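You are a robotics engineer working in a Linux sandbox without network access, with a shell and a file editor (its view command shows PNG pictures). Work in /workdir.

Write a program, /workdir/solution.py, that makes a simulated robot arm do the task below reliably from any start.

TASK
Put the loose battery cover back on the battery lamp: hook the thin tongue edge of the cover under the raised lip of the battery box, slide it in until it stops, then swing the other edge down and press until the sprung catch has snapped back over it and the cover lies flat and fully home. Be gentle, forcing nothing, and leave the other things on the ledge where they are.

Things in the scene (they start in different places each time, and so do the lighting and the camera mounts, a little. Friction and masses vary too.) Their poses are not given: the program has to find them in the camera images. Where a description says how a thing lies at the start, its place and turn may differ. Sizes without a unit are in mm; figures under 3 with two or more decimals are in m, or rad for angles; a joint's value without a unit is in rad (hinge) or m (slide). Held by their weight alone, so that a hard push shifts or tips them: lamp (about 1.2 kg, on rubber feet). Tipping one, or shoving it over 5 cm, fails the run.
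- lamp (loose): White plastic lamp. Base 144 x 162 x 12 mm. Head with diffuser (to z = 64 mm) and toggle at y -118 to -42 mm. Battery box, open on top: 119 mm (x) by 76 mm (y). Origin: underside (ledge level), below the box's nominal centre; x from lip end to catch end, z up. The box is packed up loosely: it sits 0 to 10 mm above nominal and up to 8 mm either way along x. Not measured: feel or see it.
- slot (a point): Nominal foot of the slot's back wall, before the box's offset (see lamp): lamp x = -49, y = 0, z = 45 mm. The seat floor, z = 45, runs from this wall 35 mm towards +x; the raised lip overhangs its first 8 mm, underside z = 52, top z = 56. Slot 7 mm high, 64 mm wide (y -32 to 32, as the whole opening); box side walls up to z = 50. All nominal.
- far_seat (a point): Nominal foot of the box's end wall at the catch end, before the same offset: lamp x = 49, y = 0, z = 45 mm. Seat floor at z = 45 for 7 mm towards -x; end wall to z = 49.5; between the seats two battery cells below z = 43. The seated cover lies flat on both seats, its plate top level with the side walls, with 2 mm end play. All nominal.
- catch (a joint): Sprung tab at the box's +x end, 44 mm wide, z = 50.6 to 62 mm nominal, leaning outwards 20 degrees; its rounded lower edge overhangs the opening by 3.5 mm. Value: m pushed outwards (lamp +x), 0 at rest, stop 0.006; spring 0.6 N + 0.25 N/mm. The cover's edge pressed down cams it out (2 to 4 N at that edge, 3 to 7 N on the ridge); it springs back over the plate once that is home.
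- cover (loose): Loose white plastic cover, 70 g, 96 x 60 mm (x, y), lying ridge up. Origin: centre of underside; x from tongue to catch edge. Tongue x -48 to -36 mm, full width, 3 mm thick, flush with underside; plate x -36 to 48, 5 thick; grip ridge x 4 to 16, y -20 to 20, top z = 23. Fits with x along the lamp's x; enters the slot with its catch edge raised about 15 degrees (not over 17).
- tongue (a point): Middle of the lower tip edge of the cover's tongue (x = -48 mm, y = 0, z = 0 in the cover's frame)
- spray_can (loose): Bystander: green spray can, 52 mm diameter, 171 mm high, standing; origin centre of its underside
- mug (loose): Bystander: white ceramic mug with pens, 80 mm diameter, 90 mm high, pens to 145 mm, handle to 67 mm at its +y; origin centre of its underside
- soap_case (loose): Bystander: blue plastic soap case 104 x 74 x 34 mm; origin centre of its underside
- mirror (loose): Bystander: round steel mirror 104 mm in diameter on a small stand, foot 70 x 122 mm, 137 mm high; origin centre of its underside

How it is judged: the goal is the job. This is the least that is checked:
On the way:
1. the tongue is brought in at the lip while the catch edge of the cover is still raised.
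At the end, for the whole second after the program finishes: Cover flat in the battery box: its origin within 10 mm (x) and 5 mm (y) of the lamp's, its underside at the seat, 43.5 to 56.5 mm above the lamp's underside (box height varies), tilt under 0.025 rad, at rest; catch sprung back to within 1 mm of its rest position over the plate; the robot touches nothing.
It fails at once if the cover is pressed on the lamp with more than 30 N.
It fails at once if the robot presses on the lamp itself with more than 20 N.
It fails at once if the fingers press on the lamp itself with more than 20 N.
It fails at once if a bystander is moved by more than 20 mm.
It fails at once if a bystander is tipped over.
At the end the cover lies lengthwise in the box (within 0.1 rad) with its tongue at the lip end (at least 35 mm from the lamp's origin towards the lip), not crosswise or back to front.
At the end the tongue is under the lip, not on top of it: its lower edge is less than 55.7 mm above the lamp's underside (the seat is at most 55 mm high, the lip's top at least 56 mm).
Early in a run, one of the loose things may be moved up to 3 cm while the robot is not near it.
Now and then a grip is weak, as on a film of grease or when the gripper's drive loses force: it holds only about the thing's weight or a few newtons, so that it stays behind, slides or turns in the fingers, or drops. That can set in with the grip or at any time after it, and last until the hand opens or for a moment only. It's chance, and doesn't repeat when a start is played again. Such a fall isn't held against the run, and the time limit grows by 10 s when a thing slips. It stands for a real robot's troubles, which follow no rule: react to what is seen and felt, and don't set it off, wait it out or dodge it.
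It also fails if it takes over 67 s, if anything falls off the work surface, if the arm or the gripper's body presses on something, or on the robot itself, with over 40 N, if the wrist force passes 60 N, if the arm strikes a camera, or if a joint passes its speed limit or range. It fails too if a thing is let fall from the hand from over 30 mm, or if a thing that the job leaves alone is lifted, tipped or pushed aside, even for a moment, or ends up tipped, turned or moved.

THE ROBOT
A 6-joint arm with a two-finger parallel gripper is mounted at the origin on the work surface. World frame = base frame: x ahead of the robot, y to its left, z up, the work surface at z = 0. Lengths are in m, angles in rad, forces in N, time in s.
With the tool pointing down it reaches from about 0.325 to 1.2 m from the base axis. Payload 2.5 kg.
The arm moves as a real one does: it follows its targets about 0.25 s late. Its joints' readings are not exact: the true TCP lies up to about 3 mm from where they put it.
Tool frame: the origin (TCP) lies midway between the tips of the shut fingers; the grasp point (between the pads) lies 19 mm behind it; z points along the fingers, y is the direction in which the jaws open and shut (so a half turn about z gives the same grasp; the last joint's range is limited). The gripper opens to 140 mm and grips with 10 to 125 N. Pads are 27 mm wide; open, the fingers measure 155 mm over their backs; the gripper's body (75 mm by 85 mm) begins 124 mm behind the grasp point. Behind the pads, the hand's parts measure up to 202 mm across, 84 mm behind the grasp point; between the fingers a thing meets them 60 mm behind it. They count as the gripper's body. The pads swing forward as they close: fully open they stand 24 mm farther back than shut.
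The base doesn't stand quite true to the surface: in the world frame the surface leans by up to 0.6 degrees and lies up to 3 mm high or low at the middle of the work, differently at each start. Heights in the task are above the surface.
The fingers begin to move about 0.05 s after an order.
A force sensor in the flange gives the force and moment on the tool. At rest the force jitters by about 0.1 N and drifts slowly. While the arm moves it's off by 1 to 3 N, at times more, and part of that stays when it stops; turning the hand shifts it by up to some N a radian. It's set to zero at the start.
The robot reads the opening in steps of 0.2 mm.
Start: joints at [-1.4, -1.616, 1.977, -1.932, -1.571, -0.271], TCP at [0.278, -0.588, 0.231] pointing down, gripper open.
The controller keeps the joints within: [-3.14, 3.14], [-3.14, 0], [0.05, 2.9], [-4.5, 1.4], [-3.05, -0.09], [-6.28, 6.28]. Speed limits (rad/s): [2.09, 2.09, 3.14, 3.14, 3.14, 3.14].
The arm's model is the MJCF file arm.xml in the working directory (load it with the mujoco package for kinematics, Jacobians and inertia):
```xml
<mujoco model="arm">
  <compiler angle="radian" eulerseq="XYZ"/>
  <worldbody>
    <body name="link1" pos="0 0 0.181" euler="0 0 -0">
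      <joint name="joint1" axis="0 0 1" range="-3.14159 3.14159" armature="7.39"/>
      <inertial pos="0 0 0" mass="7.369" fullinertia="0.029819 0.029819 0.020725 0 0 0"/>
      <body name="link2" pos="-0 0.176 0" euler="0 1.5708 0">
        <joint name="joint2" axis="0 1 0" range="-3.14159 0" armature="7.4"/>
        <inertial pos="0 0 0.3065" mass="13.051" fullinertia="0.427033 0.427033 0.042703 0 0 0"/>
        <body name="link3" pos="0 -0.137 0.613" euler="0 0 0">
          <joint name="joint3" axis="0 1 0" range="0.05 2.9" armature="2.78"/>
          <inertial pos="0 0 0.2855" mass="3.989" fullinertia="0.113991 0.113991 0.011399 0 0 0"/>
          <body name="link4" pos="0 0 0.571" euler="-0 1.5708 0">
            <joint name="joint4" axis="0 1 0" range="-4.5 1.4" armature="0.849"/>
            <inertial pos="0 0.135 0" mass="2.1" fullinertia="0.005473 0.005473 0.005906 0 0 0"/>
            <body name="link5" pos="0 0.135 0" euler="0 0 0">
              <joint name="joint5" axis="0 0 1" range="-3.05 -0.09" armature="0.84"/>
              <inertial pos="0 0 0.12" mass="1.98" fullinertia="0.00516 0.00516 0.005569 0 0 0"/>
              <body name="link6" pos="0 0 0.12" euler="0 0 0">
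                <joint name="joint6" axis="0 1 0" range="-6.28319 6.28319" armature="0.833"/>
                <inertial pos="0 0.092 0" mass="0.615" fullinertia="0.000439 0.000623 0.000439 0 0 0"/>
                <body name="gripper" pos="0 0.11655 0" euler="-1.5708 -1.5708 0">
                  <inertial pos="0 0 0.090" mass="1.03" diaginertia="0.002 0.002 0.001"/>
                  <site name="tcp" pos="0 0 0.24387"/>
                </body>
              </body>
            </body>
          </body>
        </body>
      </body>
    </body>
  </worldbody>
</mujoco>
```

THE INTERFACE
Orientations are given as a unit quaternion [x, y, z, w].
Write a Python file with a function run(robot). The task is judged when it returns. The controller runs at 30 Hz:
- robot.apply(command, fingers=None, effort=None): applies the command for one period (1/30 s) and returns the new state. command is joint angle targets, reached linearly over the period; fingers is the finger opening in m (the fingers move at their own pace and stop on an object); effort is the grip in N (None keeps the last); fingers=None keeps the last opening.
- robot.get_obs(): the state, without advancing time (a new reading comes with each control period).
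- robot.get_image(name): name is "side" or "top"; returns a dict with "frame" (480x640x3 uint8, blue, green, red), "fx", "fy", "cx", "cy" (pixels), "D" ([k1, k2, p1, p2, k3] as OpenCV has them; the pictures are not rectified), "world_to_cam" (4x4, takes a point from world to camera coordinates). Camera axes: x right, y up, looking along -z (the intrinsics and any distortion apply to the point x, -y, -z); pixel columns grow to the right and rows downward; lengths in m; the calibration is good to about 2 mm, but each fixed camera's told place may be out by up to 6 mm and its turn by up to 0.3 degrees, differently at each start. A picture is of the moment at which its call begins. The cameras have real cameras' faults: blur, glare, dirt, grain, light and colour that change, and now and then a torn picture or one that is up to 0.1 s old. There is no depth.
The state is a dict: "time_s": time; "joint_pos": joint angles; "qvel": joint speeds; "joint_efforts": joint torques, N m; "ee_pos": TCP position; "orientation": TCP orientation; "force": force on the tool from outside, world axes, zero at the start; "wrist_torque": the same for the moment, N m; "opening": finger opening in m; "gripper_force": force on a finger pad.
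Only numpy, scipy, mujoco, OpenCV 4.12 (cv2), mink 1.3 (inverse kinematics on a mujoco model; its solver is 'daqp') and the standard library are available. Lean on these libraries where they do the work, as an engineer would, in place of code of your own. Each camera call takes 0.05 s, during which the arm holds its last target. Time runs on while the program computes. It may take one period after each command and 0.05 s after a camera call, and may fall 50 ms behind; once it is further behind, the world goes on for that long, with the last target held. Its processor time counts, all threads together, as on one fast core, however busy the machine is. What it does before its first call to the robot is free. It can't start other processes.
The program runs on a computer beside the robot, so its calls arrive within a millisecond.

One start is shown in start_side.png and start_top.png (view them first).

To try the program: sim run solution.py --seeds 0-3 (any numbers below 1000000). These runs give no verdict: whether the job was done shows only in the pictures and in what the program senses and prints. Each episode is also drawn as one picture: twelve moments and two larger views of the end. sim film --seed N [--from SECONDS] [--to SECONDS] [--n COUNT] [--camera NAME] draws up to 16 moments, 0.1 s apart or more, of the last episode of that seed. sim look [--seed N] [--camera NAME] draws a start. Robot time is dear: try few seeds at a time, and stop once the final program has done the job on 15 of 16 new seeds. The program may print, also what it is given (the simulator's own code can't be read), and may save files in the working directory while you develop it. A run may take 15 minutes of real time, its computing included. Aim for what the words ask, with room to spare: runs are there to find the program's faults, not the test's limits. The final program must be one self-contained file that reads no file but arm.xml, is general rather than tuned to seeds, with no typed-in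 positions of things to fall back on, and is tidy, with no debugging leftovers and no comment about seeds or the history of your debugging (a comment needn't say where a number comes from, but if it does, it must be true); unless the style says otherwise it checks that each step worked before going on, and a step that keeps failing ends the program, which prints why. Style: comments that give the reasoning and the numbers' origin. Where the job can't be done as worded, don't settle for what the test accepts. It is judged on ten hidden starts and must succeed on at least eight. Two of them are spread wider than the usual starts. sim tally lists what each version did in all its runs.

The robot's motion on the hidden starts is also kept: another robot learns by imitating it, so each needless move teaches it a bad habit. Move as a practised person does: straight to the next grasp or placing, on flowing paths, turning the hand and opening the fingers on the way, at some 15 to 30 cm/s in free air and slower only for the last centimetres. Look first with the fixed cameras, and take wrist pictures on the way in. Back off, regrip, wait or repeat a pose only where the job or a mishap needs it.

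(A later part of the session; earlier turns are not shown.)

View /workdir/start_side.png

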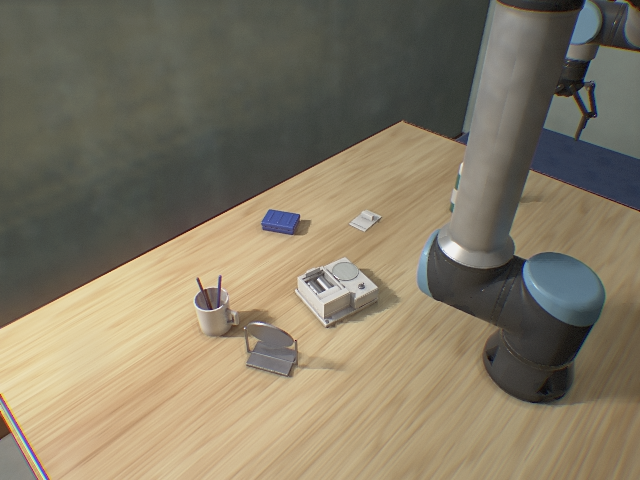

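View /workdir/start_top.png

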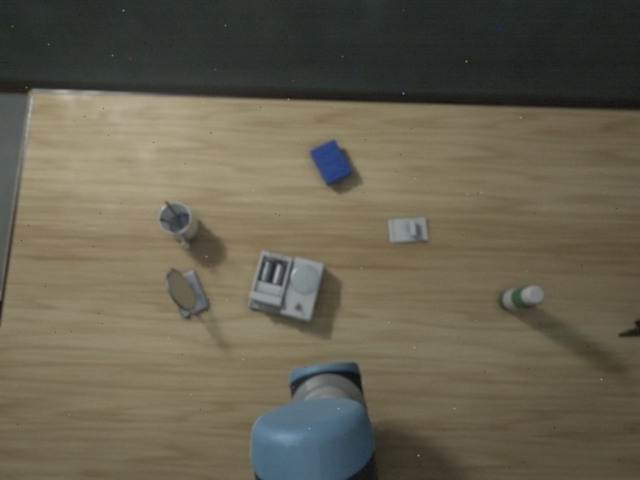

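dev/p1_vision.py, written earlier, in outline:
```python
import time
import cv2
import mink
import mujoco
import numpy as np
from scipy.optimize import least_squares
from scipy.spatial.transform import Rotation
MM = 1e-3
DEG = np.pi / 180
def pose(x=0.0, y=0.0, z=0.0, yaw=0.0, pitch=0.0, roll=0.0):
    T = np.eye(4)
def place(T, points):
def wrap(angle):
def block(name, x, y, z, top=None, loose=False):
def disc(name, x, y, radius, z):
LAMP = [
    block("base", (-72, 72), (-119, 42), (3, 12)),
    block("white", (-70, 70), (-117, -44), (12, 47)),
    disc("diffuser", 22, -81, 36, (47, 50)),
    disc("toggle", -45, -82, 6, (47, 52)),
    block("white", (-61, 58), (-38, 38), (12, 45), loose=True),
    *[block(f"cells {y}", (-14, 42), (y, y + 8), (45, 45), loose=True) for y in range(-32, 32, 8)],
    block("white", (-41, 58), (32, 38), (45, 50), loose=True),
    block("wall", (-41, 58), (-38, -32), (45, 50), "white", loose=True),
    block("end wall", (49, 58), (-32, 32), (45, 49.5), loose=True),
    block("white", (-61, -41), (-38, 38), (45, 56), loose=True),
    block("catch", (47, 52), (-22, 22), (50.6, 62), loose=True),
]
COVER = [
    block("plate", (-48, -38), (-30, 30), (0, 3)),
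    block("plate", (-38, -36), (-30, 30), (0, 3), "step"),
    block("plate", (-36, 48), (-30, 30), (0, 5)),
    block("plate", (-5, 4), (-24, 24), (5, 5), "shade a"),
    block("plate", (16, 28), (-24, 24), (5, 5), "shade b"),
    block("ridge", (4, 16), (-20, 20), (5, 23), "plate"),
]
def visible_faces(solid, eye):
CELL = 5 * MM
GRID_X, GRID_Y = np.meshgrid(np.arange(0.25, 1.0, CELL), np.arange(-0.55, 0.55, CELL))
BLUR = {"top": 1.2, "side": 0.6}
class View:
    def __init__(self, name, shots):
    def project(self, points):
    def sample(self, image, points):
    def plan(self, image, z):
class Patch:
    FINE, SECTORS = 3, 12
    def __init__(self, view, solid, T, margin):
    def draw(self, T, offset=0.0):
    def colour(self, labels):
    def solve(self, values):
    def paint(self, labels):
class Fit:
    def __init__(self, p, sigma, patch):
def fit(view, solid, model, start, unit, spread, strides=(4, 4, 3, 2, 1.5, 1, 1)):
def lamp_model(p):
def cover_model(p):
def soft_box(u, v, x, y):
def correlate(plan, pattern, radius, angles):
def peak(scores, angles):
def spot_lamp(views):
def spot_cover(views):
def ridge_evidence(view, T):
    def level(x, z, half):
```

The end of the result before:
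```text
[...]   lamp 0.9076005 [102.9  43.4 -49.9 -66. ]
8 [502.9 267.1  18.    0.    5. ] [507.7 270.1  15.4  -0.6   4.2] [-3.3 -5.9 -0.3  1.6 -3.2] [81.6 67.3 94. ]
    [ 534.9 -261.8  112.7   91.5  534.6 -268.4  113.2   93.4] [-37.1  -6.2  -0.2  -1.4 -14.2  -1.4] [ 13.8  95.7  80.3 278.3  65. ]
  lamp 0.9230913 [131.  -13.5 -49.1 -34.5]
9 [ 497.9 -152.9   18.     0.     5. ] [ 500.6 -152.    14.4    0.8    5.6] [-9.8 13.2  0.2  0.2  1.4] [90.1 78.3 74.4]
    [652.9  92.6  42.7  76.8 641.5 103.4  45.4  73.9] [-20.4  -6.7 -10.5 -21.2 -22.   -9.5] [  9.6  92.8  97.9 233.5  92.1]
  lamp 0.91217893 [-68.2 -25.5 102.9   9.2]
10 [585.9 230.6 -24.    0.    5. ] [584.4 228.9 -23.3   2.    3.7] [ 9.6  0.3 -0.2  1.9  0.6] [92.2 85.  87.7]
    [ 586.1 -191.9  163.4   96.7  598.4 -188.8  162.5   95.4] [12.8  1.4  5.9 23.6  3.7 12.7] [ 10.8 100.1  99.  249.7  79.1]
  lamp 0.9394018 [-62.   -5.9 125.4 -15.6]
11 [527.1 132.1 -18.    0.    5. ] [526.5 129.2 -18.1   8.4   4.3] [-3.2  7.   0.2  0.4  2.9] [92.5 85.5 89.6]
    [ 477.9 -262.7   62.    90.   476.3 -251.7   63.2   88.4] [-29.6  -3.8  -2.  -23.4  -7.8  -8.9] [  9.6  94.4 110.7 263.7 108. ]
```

```bash
cd /workdir; mkdir -p logs; cat > dev/e1_body.py <<'E'

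import pickle
class Arm:
    def __init__(s):
        s.model=mujoco.MjModel.from_xml_path('arm.xml'); s.cfg=mink.Configuration(s.model)
        s.task=mink.FrameTask('tcp','site',1.0,1.0); s.lim=[mink.ConfigurationLimit(s.model)]
        s.log=[]; s.ims=[]; s.tag=''
    def start(s,robot):
        s.robot=robot; s.obs=robot.get_obs(); s.cfg.update(s.obs['joint_pos']); s.fing=None; s.eff=None
        s.M=np.eye(4); s.M[:3,:3]=[[0,1,0],[1,0,0],[0,0,-1]]
    def hand(s):
        T=np.eye(4); T[:3,:3]=Rotation.from_quat(s.obs['orientation']).as_matrix(); T[:3,3]=s.obs['ee_pos']; return T@s.M.T
    def send(s,T):
        s.T=T; s.task.set_target(mink.SE3.from_matrix(T@s.M))
        for _ in range(2): s.cfg.integrate_inplace(mink.solve_ik(s.cfg,[s.task],1.0,'daqp',1e-9,limits=s.lim),1.0)
        s.obs=s.robot.apply(s.cfg.q.copy(),s.fing,s.eff); s.log.append((s.tag,T,s.hand(),s.obs,s.cfg.q.copy()))
    def shot(s,n):
        o=s.robot.get_obs(); s.ims.append((s.tag,n,s.hand(),o,s.robot.get_image(n)))
    def run(s,f,dur,pics=()):
        t0=s.obs['time_s']; pics=list(pics)
        while True:
            u=min(1,(s.obs['time_s']+1/30-t0)/dur); s.send(f(u*u*u*(10-15*u+6*u*u)))
            if pics and u>pics[0]: pics.pop(0); s.shot('side'); s.shot('top')
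            if u>=1: break
    def hold(s,d):
        for _ in range(int(d*30)): s.send(s.T)
    def touch(s,v,thr,n):
        f0=np.mean([l[3]['force'] for l in s.log[-4:]],0); v=np.array(v)
        for i in range(n):
            T=s.T.copy(); T[:3,3]+=v/30; s.send(T)
            if -(s.obs['force']-f0)@v/np.linalg.norm(v)>thr:
                T=s.T.copy(); d=v/np.linalg.norm(v); T[:3,3]+=d*((s.hand()[:3,3]-T[:3,3])@d); s.send(T); return True
def bez(P,u):
    P=np.array(P,float)
    while len(P)>1: P=P[:-1]*(1-u)+P[1:]*u
    return P[0]
def run(robot):
    A=Arm(); A.start(robot)
    ims={n:[robot.get_image(n) for _ in range(3)] for n in('top','side')}
    try:
        V={n:View(n,ims[n]) for n in ims}; U=np.array([MM,MM,DEG,MM,MM])
        L,s=finish(spot_lamp(V)); C,sc=finish(spot_cover(V))
        a=finish(fit(V['top'],LAMP,lamp_model,L,U*[1,1,.7,1,1],[9,9,9,5,1]))
        b=finish(fit(V['side'],LAMP,lamp_model,a.p,U*[1,1,.7,1,1],[9,9,3,2,3])); L=.6*a.p+.4*b.p
        fs=[[finish(fit(V[n],COVER,cover_model,C+[0,0,fl],U[:3]*[1,1,1.5],[9,9,9],(4,3,2,1,1))) for n in V] for fl in (0,np.pi)]
        f=max(fs,key=lambda f:sum(ridge_evidence(V[n],cover_model(g.p)[0]).sum() for n,g in zip(V,f))); C=.6*f[0].p+.4*f[1].p
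        A.obs=robot.get_obs(); print(A.obs['time_s'],L/U,C/U[:3])
        H=A.hand(); y0=np.arctan2(H[1,0],H[0,0]); cy=L[2]+wrap(C[2]-L[2])
        if abs(wrap(cy-y0-1.1))>np.pi/2: A.M[:3,:2]*=-1; y0+=np.pi
        y0=cy-1.1-wrap(cy-y0-1.1)
        g=place(cover_model(C)[0],[.01,0,.02]); p0=H[:3,3]
        A.tag='go'; A.fing=.04; A.eff=40
        A.run(lambda u:pose(*bez([p0,[*g[:2],.23],[*g[:2],.23],[*g[:2],.15],g],u),y0+(cy-y0)*min(1,u*1.3)),4.5,(.2,.35,.5,.7))
        A.hold(.5); A.tag='touch'; print(A.touch([0,0,-.012],2,70),A.hand()[2,3]); A.hold(.4)
        A.tag='close'; T=A.T.copy(); T[2,3]+=.0025; A.send(T); A.hold(.2); A.fing=0; A.hold(1.); A.shot('side'); A.shot('top')
        G=pose(.01,0,.0065); p0=A.T[:3,3]
        B=pose(L[0],L[1],0,L[2])@pose(L[3],0,.045+L[4])
        E=B@pose(-.028,-.024,.014,0,15*DEG,7*DEG)@pose(.048,.03,0)@G; g=E[:3,3]
        A.tag='carry'
        A.run(lambda u:pose(*bez([p0,p0+[0,0,.15],[*g[:2],.17],g],u),cy+(L[2]-cy)*u,15*DEG*u,7*DEG*u),3.,(.3,.4,.5,.6,.7))
        A.hold(.6); A.shot('side'); A.shot('top')
        A.tag='down'; print(A.touch([0,0,-.008],1.5,100),(np.linalg.inv(B)@A.hand()@np.linalg.inv(G)@[-.048,-.03,0,1])/MM); A.hold(.5)
        A.tag='press'
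        for i in range(12):
            T=A.T.copy(); T[2,3]-=.0001; A.send(T); A.hold(.1)
            if A.obs['force'][2]>8: break
        T=A.hand(); T=A.T.copy(); T[2,3]+=.0001*i+.0015; A.send(T); A.hold(.5)
        A.tag='side'; print(A.touch(B[:3,1]*-.008,1.5,80),(np.linalg.inv(B)@A.hand()@np.linalg.inv(G)@[-.048,-.03,0,1])/MM); A.hold(.5)
        A.tag='press2'
        for i in range(10):
            T=A.T.copy(); T[:3,3]-=.0001*B[:3,1]; A.send(T); A.hold(.1)
            if np.hypot(*A.obs['force'][:2])>7: break
        A.hold(.3); A.shot('side')
    finally:
        pickle.dump((ims,A.log,A.ims,L,C),open(f"logs/e{ims['top'][0]['world_to_cam'][0,3]:.4f}.pkl",'wb'))
E
cat dev/p1_vision.py dev/e1_body.py > dev/e1.py; sim run dev/e1.py --seeds 2-3; ls logs pics
```

```text
seed 2: ran (21.64 s, 0.23 s of it while the program computed)
  peaks (forces smoothed over 0.04 s; joint_speed as a share of its limit): {'wrist_N': 26.52, 'joint_speed': 0.34}
  printed:
      lamp 0.9391868 [-79.0214542   -4.68278116 112.74932545  -9.04373222]
    0.525 [520.67707223 189.98622799 -20.91382366   4.02679704   4.40298888] [636.97334007 -99.71084957 300.38830153]
    True 0.002117189661130517
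    True [ -27.93259905  -23.97851947    4.22409422 1000.        ]
    True [ -27.93966369  -34.51020212    5.94060947 1000.        ]
seed 3: ran (22.78 s, 0.2 s of it while the program computed)
  peaks (forces smoothed over 0.04 s; joint_speed as a share of its limit): {'wrist_N': 30.97, 'joint_speed': 0.47}
  printed:
      lamp 0.9206658 [121.59832521  -7.44200492 -42.96528001 -30.59650776]
    0.5 [535.0100972  -84.64881817   4.26966453  -5.52017902   4.28393951] [593.77916017  86.20686817  13.67952316]
    True 0.001657043230354642
    True [ -27.94502542  -24.03871712   -5.11539759 1000.        ]
    True [ -28.05471485  -33.09123275   -3.58868623 1000.        ]
seed 2 drawn, picture: /workdir/pics/film_14_2.png
seed 3 drawn, picture: /workdir/pics/film_14_3.png
2 run
logs:
e0.0551.pkl
e0.0954.pkl

pics:
allS.png
allT.png
f.png
film_14_2.png
film_14_3.png
look_1.png
o.png
z.png
z2.png
```

```bash
cd /workdir; python -c "import matplotlib; print(matplotlib.__version__)"; python - <<'E'
import pickle,numpy as np,cv2
np.set_printoptions(precision=2,suppress=True,linewidth=200)
ims,log,pics,L,C=pickle.load(open('logs/e0.0954.pkl','rb'))
for i,(tag,T,H,o,q) in enumerate(log):
    dense=(tag=='touch' and o['ee_pos'][2]<.004) or (tag=='down' and o['force'][2]>0.2)
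    if i%5==0 or dense: print(tag,'%.2f'%o['time_s'],T[:3,3]*1e3,(H-T)[:3,3]*1e3,o['force'],o['wrist_torque'],'%.1f %.1f'%(o['opening']*1e3,o['gripper_force']))
E
```

View /workdir/pics/film_14_2.png

```text
go 0.56 [ 277.92 -587.6   231.21] [-0.01 -0.01  0.  ] [ 0.13 -0.24 -0.09] [0.   0.01 0.  ] 140.0 0.0
go 0.72 [ 279.11 -586.03  231.21] [-1.12 -1.5   0.01] [-0.17 -0.25 -0.49] [-0.02  0.    0.  ] 105.2 0.0
go 0.89 [ 284.81 -578.53  231.19] [-5.85 -7.71  0.02] [-0.1  -0.58  0.19] [-0.04  0.03  0.  ] 63.5 0.0
go 1.06 [ 297.64 -561.64  231.15] [-14.28 -18.84   0.04] [-0.65 -1.15  0.39] [-0.07  0.06  0.01] 40.1 0.0
go 1.23 [ 318.9  -533.67  231.07] [-25.07 -33.27   0.1 ] [-1.02 -1.01  0.41] [-0.09  0.08 -0.  ] 40.1 0.0
go 1.39 [ 348.42 -494.8   230.93] [-36.32 -48.59   0.22] [-0.42 -1.23 -0.82] [-0.09  0.07 -0.  ] 40.1 0.0
go 1.66 [ 408.9  -415.2   230.41] [-59.26 -79.53   0.64] [-4.05 -4.59 -0.56] [-0.61  0.52 -0.01] 40.1 0.0
go 1.82 [ 450.8  -360.05  229.64] [-59.18 -82.13   1.16] [ 0.97  0.28 -0.55] [-0.02 -0.01  0.01] 40.1 0.0
go 1.99 [ 492.15 -305.61  228.15] [-57.08 -79.88   1.87] [-0.94  1.15 -0.71] [ 0.01 -0.   -0.01] 40.1 0.0
go 2.26 [ 530.25 -255.48  225.5 ] [-31.6  -45.51   2.16] [ 1.8   2.7  -0.02] [ 0.29 -0.24  0.  ] 40.1 0.0
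go 2.42 [ 579.6  -190.51  217.48] [-50.05 -69.5    7.73] [-0.45  2.1   0.49] [-0.04 -0.   -0.02] 40.1 0.0
go 2.59 [ 601.93 -161.12  209.31] [-36.83 -51.87  10.62] [0.81 2.5  0.5 ] [ 0.09 -0.08 -0.01] 40.1 0.0
go 2.76 [ 617.98 -139.99  198.22] [-26.58 -37.21  14.28] [ 0.58  3.69 -1.05] [ 0.06 -0.06 -0.02] 40.1 0.0
go 3.02 [ 633.02 -120.2   174.33] [-16.65 -22.78  23.84] [-0.39  1.32  1.  ] [-0.11  0.06 -0.01] 40.1 0.0
go 3.19 [ 637.7  -114.04  156.04] [ -9.89 -13.83  26.08] [-0.54  2.98  0.23] [ 0.03 -0.04 -0.01] 40.1 0.0
go 3.36 [ 640.16 -110.8   135.95] [-5.23 -7.46 27.76] [-0.58  3.32  0.62] [ 0.   -0.04  0.  ] 40.1 0.0
go 3.52 [ 641.33 -109.27  115.02] [-2.51 -3.82 29.1 ] [-0.46  3.56  0.48] [-0.02 -0.02  0.  ] 40.1 0.0
go 3.69 [ 641.8  -108.64   94.36] [-1.02 -1.83 29.26] [-1.24  3.32  0.61] [-0.03 -0.03  0.  ] 40.1 0.0
go 3.96 [ 642.01 -108.37   64.44] [ 0.08 -0.64 31.15] [-1.08  3.56  0.91] [-0.04 -0.04  0.  ] 40.1 0.0
go 4.12 [ 642.03 -108.34   49.09] [ 0.1  -0.27 24.99] [-1.99  3.22  0.17] [-0.04 -0.02 -0.  ] 40.1 0.0
go 4.29 [ 642.03 -108.34   37.03] [ 0.09 -0.11 19.45] [-1.01  3.98 -0.41] [-0.05 -0.02 -0.  ] 40.1 0.0
go 4.46 [ 642.03 -108.34   28.44] [ 0.05 -0.05 14.36] [-1.57  4.1   0.34] [-0.05 -0.01  0.01] 40.1 0.0
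go 4.62 [ 642.03 -108.34   23.17] [ 0.   -0.01  9.55] [-1.33  3.37  0.05] [-0.04 -0.02 -0.  ] 40.1 0.0
go 4.79 [ 642.03 -108.34   20.67] [-0.03  0.01  5.35] [-0.86  3.82 -0.12] [-0.04 -0.01  0.  ] 40.1 0.0
go 4.96 [ 642.03 -108.34   20.02] [-0.03  0.01  2.24] [-1.48  3.46 -0.32] [-0.04 -0.02  0.  ] 40.1 0.0
go 5.12 [ 642.03 -108.34   20.  ] [-0.03  0.01  0.65] [-1.09  3.43 -0.01] [-0.03 -0.01 -0.  ] 40.1 0.0
go 5.29 [ 642.03 -108.34   20.  ] [-0.01  0.    0.17] [-1.39  3.71  0.31] [-0.04 -0.01  0.  ] 40.1 0.0
go 5.46 [ 642.03 -108.34   20.  ] [-0.    0.    0.05] [-1.18  3.78  0.16] [-0.04 -0.01  0.01] 40.1 0.0
touch 5.62 [ 642.03 -108.34   18.8 ] [ 0.  -0.   1.2] [-1.35  3.54  0.35] [-0.04 -0.02  0.01] 40.1 0.0
touch 5.79 [ 642.03 -108.34   16.8 ] [ 0.03 -0.01  2.38] [-1.41  3.7   0.23] [-0.05 -0.01  0.01] 40.1 0.0
touch 5.96 [ 642.03 -108.34   14.8 ] [ 0.01 -0.01  2.73] [-1.63  3.79  0.39] [-0.04 -0.01  0.  ] 40.1 0.0
touch 6.12 [ 642.03 -108.34   12.8 ] [ 0.   -0.    2.82] [-1.24  3.75  0.31] [-0.05 -0.01  0.  ] 40.1 0.0
touch 6.29 [ 642.03 -108.34   10.8 ] [ 0.   -0.    2.84] [-1.25  3.52  0.3 ] [-0.05 -0.    0.01] 40.1 0.0
touch 6.46 [ 642.03 -108.34    8.8 ] [ 0.   -0.    2.84] [-1.61  3.52  0.19] [-0.04 -0.02  0.01] 40.1 0.0
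touch 6.62 [ 642.03 -108.34    6.8 ] [0.   0.   2.85] [-1.57  3.29  0.29] [-0.04 -0.01  0.  ] 40.1 0.0
touch 6.79 [ 642.03 -108.34    4.8 ] [ 0.   -0.    2.85] [-1.    3.77 -0.14] [-0.05 -0.01  0.01] 40.1 0.0
touch 6.96 [ 642.03 -108.34    2.8 ] [ 0.01 -0.    2.85] [-1.19  3.97  0.27] [-0.04 -0.01  0.  ] 40.1 0.0
touch 7.12 [ 642.03 -108.34    0.8 ] [ 0.   -0.    2.85] [-1.29  3.63  0.31] [-0.04 -0.02  0.01] 40.1 0.0
touch 7.16 [ 642.03 -108.34    0.4 ] [ 0.01 -0.    2.85] [-1.68  3.61  0.28] [-0.04 -0.01  0.  ] 40.1 0.0
touch 7.19 [ 642.03 -108.34    0.  ] [ 0.   -0.    2.85] [-1.31  3.62  0.43] [-0.04 -0.02 -0.  ] 40.1 0.0
touch 7.22 [ 642.03 -108.34   -0.4 ] [ 0.   -0.    2.85] [-1.82  3.71  0.21] [-0.04 -0.01  0.  ] 40.1 0.0
touch 7.26 [ 642.03 -108.34   -0.8 ] [ 0.1  -0.04  2.97] [-5.81  4.98 16.84] [0.82 1.62 0.05] 40.1 7.9
touch 7.29 [ 642.03 -108.34    2.17] [ 0.41 -0.16 -0.05] [-7.69  5.84 22.92] [1.26 2.28 0.06] 40.1 11.2
touch 7.33 [ 642.03 -108.34    2.17] [ 0.7  -0.27 -0.11] [-9.16  6.68 29.21] [1.61 2.91 0.05] 40.1 14.5
touch 7.36 [ 642.03 -108.34    2.17] [ 0.93 -0.36 -0.07] [-8.    6.67 26.42] [1.48 2.5  0.03] 40.1 13.1
touch 7.39 [ 642.03 -108.34    2.17] [ 0.98 -0.37 -0.02] [-6.62  6.15 20.98] [ 1.19  1.89 -0.01] 40.1 10.4
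touch 7.42 [ 642.03 -108.34    2.17] [ 0.94 -0.34  0.03] [-3.92  5.42 15.02] [ 0.83  0.89 -0.05] 40.1 7.5
touch 7.46 [ 642.03 -108.34    2.17] [ 0.9  -0.32  0.08] [-1.23  5.04  9.71] [ 0.44 -0.08 -0.08] 40.1 4.7
touch 7.49 [ 642.03 -108.34    2.17] [ 0.85 -0.29  0.11] [-0.3   4.12  6.58] [ 0.14 -0.45 -0.06] 40.1 3.1
touch 7.53 [ 642.03 -108.34    2.17] [ 0.76 -0.28  0.13] [-0.08  3.65  5.35] [-0.04 -0.44 -0.04] 40.1 2.5
touch 7.56 [ 642.03 -108.34    2.17] [ 0.66 -0.27  0.14] [-0.61  3.3   4.29] [-0.12 -0.39 -0.02] 40.1 2.0
touch 7.59 [ 642.03 -108.34    2.17] [ 0.57 -0.25  0.15] [-0.78  3.42  3.82] [-0.14 -0.34 -0.  ] 40.1 1.7
touch 7.62 [ 642.03 -108.34    2.17] [ 0.49 -0.22  0.15] [-1.   3.5  3. ] [-0.14 -0.3  -0.01] 40.1 1.5
touch 7.66 [ 642.03 -108.34    2.17] [ 0.43 -0.2   0.16] [-0.72  3.48  2.86] [-0.13 -0.26 -0.01] 40.1 1.4
touch 7.69 [ 642.03 -108.34    2.17] [ 0.38 -0.18  0.16] [-1.28  3.39  2.71] [-0.13 -0.23 -0.  ] 40.1 1.2
close 7.79 [ 642.03 -108.34    4.67] [ 0.21 -0.11 -2.25] [-1.77  3.93 -0.23] [-0.04 -0.01  0.  ] 40.1 0.0
close 7.96 [ 642.03 -108.34    4.67] [ 0.02 -0.01 -0.91] [-1.49  3.48  0.12] [-0.04 -0.01 -0.  ] 40.1 0.0
close 8.12 [ 642.03 -108.34    4.67] [ 0.24 -0.12 -0.01] [-0.73  4.2   1.28] [ 0.04 -0.04  0.01] 9.8 40.6
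close 8.29 [ 642.03 -108.34    4.67] [ 0.05 -0.02 -0.02] [-1.27  3.81 -0.05] [-0.05 -0.04  0.  ] 9.8 40.6
close 8.46 [ 642.03 -108.34    4.67] [ 0.01 -0.   -0.  ] [-1.36  3.77 -0.26] [-0.03 -0.03  0.01] 9.8 40.6
close 8.62 [ 642.03 -108.34    4.67] [ 0.01 -0.    0.  ] [-1.25  3.45  0.02] [-0.04 -0.04  0.  ] 9.8 40.6
close 8.79 [ 642.03 -108.34    4.67] [ 0.01 -0.    0.01] [-1.34  3.65  0.02] [-0.05 -0.05  0.  ] 9.8 40.6
carry 9.06 [ 642.03 -108.34    4.67] [ 0. -0. -0.] [-1.39  3.56 -0.1 ] [-0.05 -0.03  0.  ] 9.8 40.6
carry 9.22 [ 642.01 -108.27    8.49] [-0.04 -0.04 -3.54] [-1.08  3.42 -1.32] [-0.04 -0.01 -0.  ] 9.8 40.5
carry 9.39 [ 641.8  -107.59   17.55] [ 0.11 -0.64 -9.96] [-1.24  3.44 -0.87] [-0.03 -0.02  0.  ] 9.8 40.5
carry 9.56 [ 640.85 -104.6    32.94] [  0.88  -3.08 -18.21] [-1.33  3.04 -0.99] [-0.04 -0.01  0.  ] 9.8 40.5
carry 9.72 [638.26 -96.36  53.58] [  2.79  -8.95 -25.95] [-0.94  2.8  -1.37] [-0.06  0.01  0.  ] 9.8 40.5
carry 9.99 [628.28 -64.65  90.92] [  9.36 -28.91 -34.45] [-1.82  4.07  0.36] [0.04 0.06 0.01] 9.8 40.5
carry 10.26 [617.73 -31.15 111.84] [  9.63 -28.28 -19.99] [-2.43  4.24  0.62] [0.24 0.21 0.02] 9.8 40.5
carry 10.43 [595.99  37.91 133.36] [ 22.21 -67.33 -23.59] [-1.92  2.51 -0.73] [-0.08  0.15 -0.01] 9.8 40.5
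carry 10.69 [574.25 106.94 136.36] [ 23.88 -71.37  -5.43] [-0.63  3.3  -0.08] [-0.15  0.21 -0.01] 9.8 40.5
carry 10.96 [558.98 155.47 124.52] [ 17.84 -53.14  10.35] [-1.38  1.53  1.03] [-0.23  0.28 -0.04] 9.8 40.5
carry 11.22 [551.91 177.92 107.25] [  8.79 -26.54  16.49] [-3.23  3.39 -0.06] [0.01 0.59 0.01] 9.8 40.5
carry 11.39 [550.43 182.61  98.03] [  4.81 -13.77  15.06] [-4.04  3.59 -0.92] [0.04 0.65 0.04] 9.8 40.5
carry 11.56 [550.01 183.94  91.81] [ 1.81 -5.38 10.58] [-3.54  3.95 -0.99] [-0.02  0.68  0.03] 9.8 40.5
carry 11.72 [549.95 184.13  88.83] [ 0.51 -1.71  6.07] [-3.29  3.72 -0.38] [-0.07  0.69  0.02] 9.8 40.5
carry 11.89 [549.95 184.14  88.18] [ 0.06 -0.5   2.39] [-3.48  3.45 -0.83] [-0.1   0.7   0.02] 9.8 40.5
carry 12.06 [549.95 184.14  88.18] [-0.06 -0.13  0.62] [-3.38  3.33 -0.9 ] [-0.1   0.69  0.02] 9.8 40.5
carry 12.22 [549.95 184.14  88.18] [-0.07 -0.03  0.11] [-3.19  3.4  -0.97] [-0.1   0.69  0.02] 9.8 40.5
carry 12.39 [549.95 184.14  88.18] [-0.06 -0.01 -0.01] [-3.34  3.42 -0.6 ] [-0.11  0.7   0.03] 9.8 40.5
down 12.66 [549.95 184.14  87.91] [-0.06 -0.    0.21] [-3.34  3.52 -0.62] [-0.1   0.69  0.02] 9.8 40.5
down 12.82 [549.95 184.14  86.58] [-0.05  0.    1.31] [-3.41  3.48 -0.36] [-0.11  0.68  0.02] 9.8 40.5
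down 12.99 [549.95 184.14  85.24] [-0.05 -0.    1.7 ] [-3.27  3.35 -0.44] [-0.11  0.68  0.02] 9.8 40.5
down 13.16 [549.95 184.14  83.91] [-0.06 -0.    1.8 ] [-3.67  3.52 -0.74] [-0.1   0.69  0.02] 9.8 40.5
down 13.32 [549.95 184.14  82.58] [-0.06 -0.    1.83] [-3.53  3.46 -0.59] [-0.11  0.69  0.02] 9.8 40.5
down 13.49 [549.95 184.14  81.24] [-0.06  0.    1.83] [-3.64  3.45 -0.56] [-0.11  0.67  0.01] 9.8 40.5
down 13.66 [549.95 184.14  79.91] [-0.06 -0.    1.84] [-3.32  3.82 -0.61] [-0.11  0.68  0.01] 9.8 40.5
down 13.82 [549.95 184.14  78.58] [-0.06 -0.    1.84] [-3.24  3.17 -0.95] [-0.1   0.68  0.03] 9.8 40.5
down 13.99 [549.95 184.14  77.24] [-0.05  0.    1.84] [-3.36  3.83 -0.4 ] [-0.1   0.68  0.02] 9.8 40.6
down 14.03 [549.95 184.14  76.98] [-0.03  0.    1.87] [-3.69  3.65  0.23] [-0.1   0.68  0.02] 9.8 40.6
down 14.06 [549.95 184.14  76.71] [ 0.01 -0.    1.91] [-3.68  3.28  1.29] [-0.12  0.72  0.02] 9.8 40.7
down 14.09 [549.95 184.14  78.62] [ 0.07 -0.   -0.21] [-3.84  3.24  2.22] [-0.15  0.76  0.01] 9.8 40.8
down 14.12 [549.95 184.14  78.62] [ 0.12 -0.01 -0.42] [-4.22  3.18  2.79] [-0.19  0.81  0.01] 9.8 40.9
down 14.16 [549.95 184.14  78.62] [ 0.15 -0.01 -0.54] [-4.12  3.33  3.67] [-0.2   0.84  0.01] 9.8 41.0
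down 14.19 [549.95 184.14  78.62] [ 0.16 -0.02 -0.53] [-4.39  3.53  3.52] [-0.17  0.86  0.02] 9.8 41.0
down 14.22 [549.95 184.14  78.62] [ 0.16 -0.01 -0.46] [-4.25  3.31  3.08] [-0.17  0.87  0.02] 9.8 40.9
down 14.26 [549.95 184.14  78.62] [ 0.15 -0.01 -0.37] [-4.1   3.46  2.64] [-0.15  0.86  0.02] 9.8 40.9
down 14.29 [549.95 184.14  78.62] [ 0.14 -0.01 -0.29] [-4.18  3.38  1.96] [-0.15  0.85  0.02] 9.8 40.9
down 14.32 [549.95 184.14  78.62] [ 0.12 -0.   -0.22] [-4.01  3.83  1.71] [-0.14  0.84  0.02] 9.8 40.8
down 14.36 [549.95 184.14  78.62] [ 0.11 -0.   -0.16] [-4.04  3.51  1.86] [-0.13  0.81  0.03] 9.8 40.8
down 14.39 [549.95 184.14  78.62] [ 0.1  -0.   -0.11] [-3.86  3.5   1.56] [-0.12  0.81  0.03] 9.8 40.8
down 14.43 [549.95 184.14  78.62] [ 0.09 -0.   -0.07] [-3.73  3.65  1.24] [-0.13  0.79  0.02] 9.8 40.8
down 14.46 [549.95 184.14  78.62] [ 0.08 -0.   -0.04] [-3.75  3.96  1.33] [-0.12  0.78  0.03] 9.8 40.8
down 14.49 [549.95 184.14  78.62] [ 0.07  0.   -0.01] [-3.63  3.71  1.21] [-0.12  0.77  0.03] 9.8 40.7
down 14.53 [549.95 184.14  78.62] [0.06 0.   0.  ] [-3.82  3.94  0.82] [-0.12  0.76  0.02] 9.8 40.7
down 14.56 [549.95 184.14  78.62] [0.06 0.   0.02] [-3.49  3.53  0.81] [-0.11  0.76  0.02] 9.8 40.7
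down 14.59 [549.95 184.14  78.62] [ 0.06 -0.    0.03] [-3.59  3.8   0.79] [-0.12  0.75  0.03] 9.8 40.7
press 14.66 [549.95 184.14  78.52] [ 0.05 -0.    0.14] [-3.41  3.99  0.86] [-0.12  0.75  0.02] 9.8 40.7
press 14.82 [549.95 184.14  78.42] [ 0.06 -0.    0.21] [-3.84  3.59  1.04] [-0.12  0.76  0.02] 9.8 40.7
press 14.99 [549.95 184.14  78.32] [ 0.08 -0.    0.23] [-3.94  3.63  1.54] [-0.13  0.8   0.02] 9.8 40.8
press 15.16 [549.95 184.14  78.12] [ 0.1  -0.    0.33] [-4.26  3.9   2.04] [-0.15  0.82  0.03] 9.8 40.8
press 15.32 [549.95 184.14  78.02] [ 0.12 -0.01  0.34] [-4.15  3.86  2.59] [-0.16  0.85  0.02] 9.8 40.9
press 15.49 [549.95 184.14  77.92] [ 0.14 -0.01  0.34] [-4.34  3.63  3.25] [-0.17  0.87  0.02] 9.8 40.9
press 15.66 [549.95 184.14  77.82] [ 0.17 -0.01  0.34] [-4.57  3.56  3.38] [-0.19  0.9   0.02] 9.8 40.9
press 15.82 [549.95 184.14  77.62] [ 0.19 -0.01  0.44] [-4.56  3.64  4.05] [-0.21  0.93  0.01] 9.8 41.0
press 15.99 [549.95 184.14  77.52] [ 0.22 -0.01  0.45] [-5.    3.5   4.51] [-0.23  0.97  0.02] 9.8 41.1
press 16.16 [549.95 184.14  77.42] [ 0.24 -0.02  0.45] [-5.15  3.65  5.06] [-0.25  0.99  0.02] 9.8 41.1
press 16.32 [549.95 184.14  80.02] [ 0.16 -0.02 -1.9 ] [-4.23  3.8   3.3 ] [-0.17  0.89  0.02] 9.8 40.9
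press 16.49 [549.95 184.14  80.02] [-0.01  0.   -0.72] [-3.32  3.83 -0.91] [-0.12  0.68  0.03] 9.8 40.5
press 16.66 [549.95 184.14  80.02] [-0.05  0.   -0.24] [-3.08  4.13 -0.84] [-0.11  0.68  0.03] 9.8 40.5
side 16.82 [549.67 183.39  80.02] [ 0.22  0.73 -0.1 ] [-3.76  3.92 -0.91] [-0.1   0.7   0.03] 9.8 40.5
side 16.99 [549.19 182.14  80.02] [ 0.5   1.46 -0.07] [-3.29  3.69 -0.86] [-0.1   0.69  0.02] 9.8 40.5
side 17.16 [548.71 180.9   80.02] [ 0.58  1.69 -0.06] [-3.69  3.79 -0.96] [-0.1   0.69  0.02] 9.8 40.5
side 17.32 [548.24 179.65  80.02] [ 0.61  1.75 -0.06] [-3.51  4.07 -1.06] [-0.1   0.69  0.02] 9.8 40.5
side 17.49 [547.76 178.41  80.02] [ 0.61  1.76 -0.05] [-3.4   3.64 -1.33] [-0.1   0.69  0.03] 9.8 40.5
side 17.66 [547.29 177.16  80.02] [ 0.61  1.77 -0.05] [-3.5   3.67 -1.21] [-0.1   0.69  0.01] 9.8 40.5
side 17.82 [546.81 175.91  80.02] [ 0.61  1.77 -0.06] [-3.44  4.16 -1.08] [-0.11  0.69  0.03] 9.8 40.5
side 17.99 [546.33 174.67  80.02] [ 0.61  1.77 -0.05] [-3.75  3.8  -0.74] [-0.1   0.69  0.02] 9.8 40.5
side 18.16 [545.86 173.42  80.02] [ 0.66  1.8  -0.01] [-3.03  4.55  0.29] [0.14 0.64 0.07] 9.8 40.6
side 18.32 [546.28 174.54  80.02] [-0.1  -0.47  0.14] [-3.48  5.97  2.31] [0.54 0.54 0.14] 9.8 40.8
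side 18.49 [546.28 174.54  80.02] [-0.07 -0.38  0.14] [-4.25  4.67  2.02] [0.1  0.75 0.06] 9.8 40.8
side 18.66 [546.28 174.54  80.02] [ 0.04 -0.1   0.11] [-3.93  4.76  1.44] [0.05 0.7  0.05] 9.8 40.7
press2 18.82 [546.25 174.44  80.02] [0.1  0.09 0.1 ] [-3.79  4.51  1.2 ] [0.03 0.69 0.06] 9.8 40.7
press2 18.99 [546.21 174.35  80.02] [0.14 0.16 0.1 ] [-3.66  4.88  1.4 ] [0.07 0.67 0.06] 9.8 40.7
press2 19.16 [546.18 174.26  80.02] [0.16 0.19 0.11] [-3.73  5.12  1.06] [0.17 0.6  0.08] 9.8 40.7
press2 19.32 [546.14 174.16  80.02] [0.16 0.21 0.13] [-3.79  5.65  1.33] [0.33 0.55 0.11] 9.8 40.7
press2 19.49 [546.07 173.98  80.02] [0.2  0.3  0.14] [-3.7   5.73  1.12] [0.4  0.55 0.13] 9.8 40.7
press2 19.66 [546.03 173.88  80.02] [0.2  0.29 0.15] [-3.43  5.86  1.5 ] [0.45 0.55 0.13] 9.8 40.7
press2 19.82 [546.   173.79  80.02] [0.2  0.28 0.16] [-3.53  6.    1.64] [0.52 0.54 0.14] 9.8 40.7
press2 19.99 [545.96 173.7   80.02] [0.21 0.26 0.18] [-3.5   6.22  1.65] [0.56 0.53 0.15] 9.8 40.8
press2 20.16 [545.96 173.7   80.02] [0.18 0.18 0.19] [-3.55  6.13  1.67] [0.57 0.53 0.15] 9.8 40.8
Traceback (most recent call last):
  File "<string>", line 1, in <module>
    import matplotlib; print(matplotlib.__version__)
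    ^^^^^^^^^^^^^^^^^
ModuleNotFoundError: No module named 'matplotlib'
```

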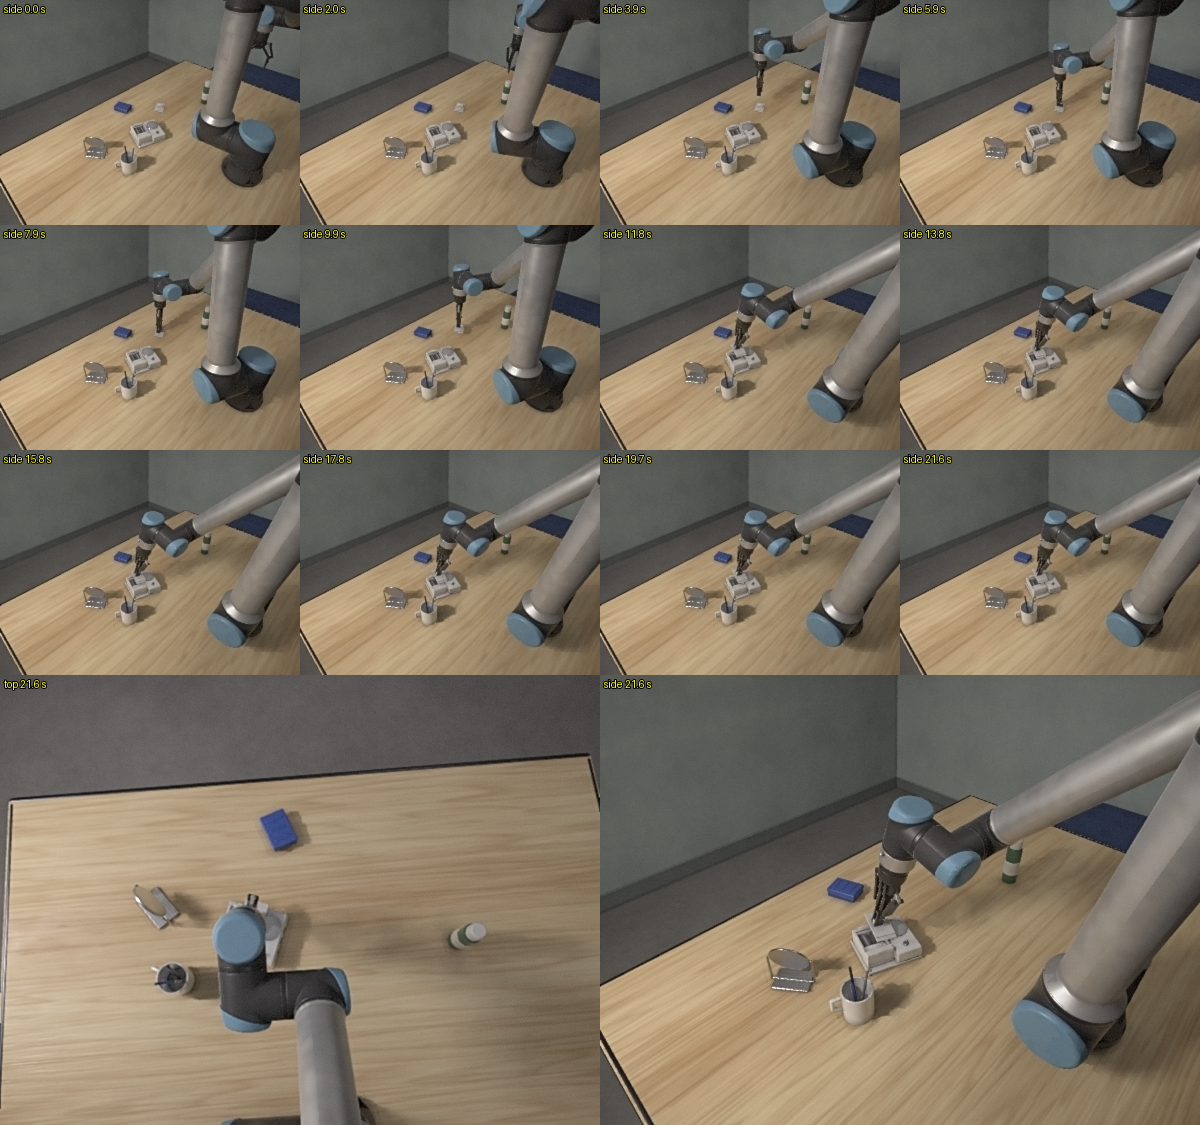

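```bash
cd /workdir; cat > dev/t2.py <<'E'
import sys,pickle,glob; sys.path.insert(0,'dev')
from p1_vision import *
rows=[]
for f in ('logs/e0.0954.pkl','logs/e0.0551.pkl'):
    ims,log,pics,L,C=pickle.load(open(f,'rb'))
    for cam in('side','top'):
        r=[]
        for tag,n,H,o,im in pics:
            if n!=cam or tag=='go': continue
            v=View(n,[im]); fr=im['frame'].copy()
            T=H@np.linalg.inv(pose(.01,0,.0065)); c=v.project(T[:3,3])
            a=cv2.resize(cv2.getRectSubPix(fr,(90,90),tuple(c)),None,fx=5,fy=5,interpolation=cv2.INTER_CUBIC)
            for p in v.project(place(T,np.array([[-48,-30,3],[-48,30,3],[48,30,5],[48,-30,5]])*MM)): cv2.circle(a,np.int32((p-c+45)*5),2,(0,0,255),-1)
            r.append(a)
        r+=[r[0]*0]*(8-len(r))
        if cam=='side': rows+=[np.hstack(r[:4]),np.hstack(r[4:])]
        else: rows+=[cv2.resize(np.hstack(r),None,fx=.5,fy=.5)]
cv2.imwrite('pics/f.png',np.vstack(rows))
E
python dev/t2.py
```

View /workdir/pics/f.png

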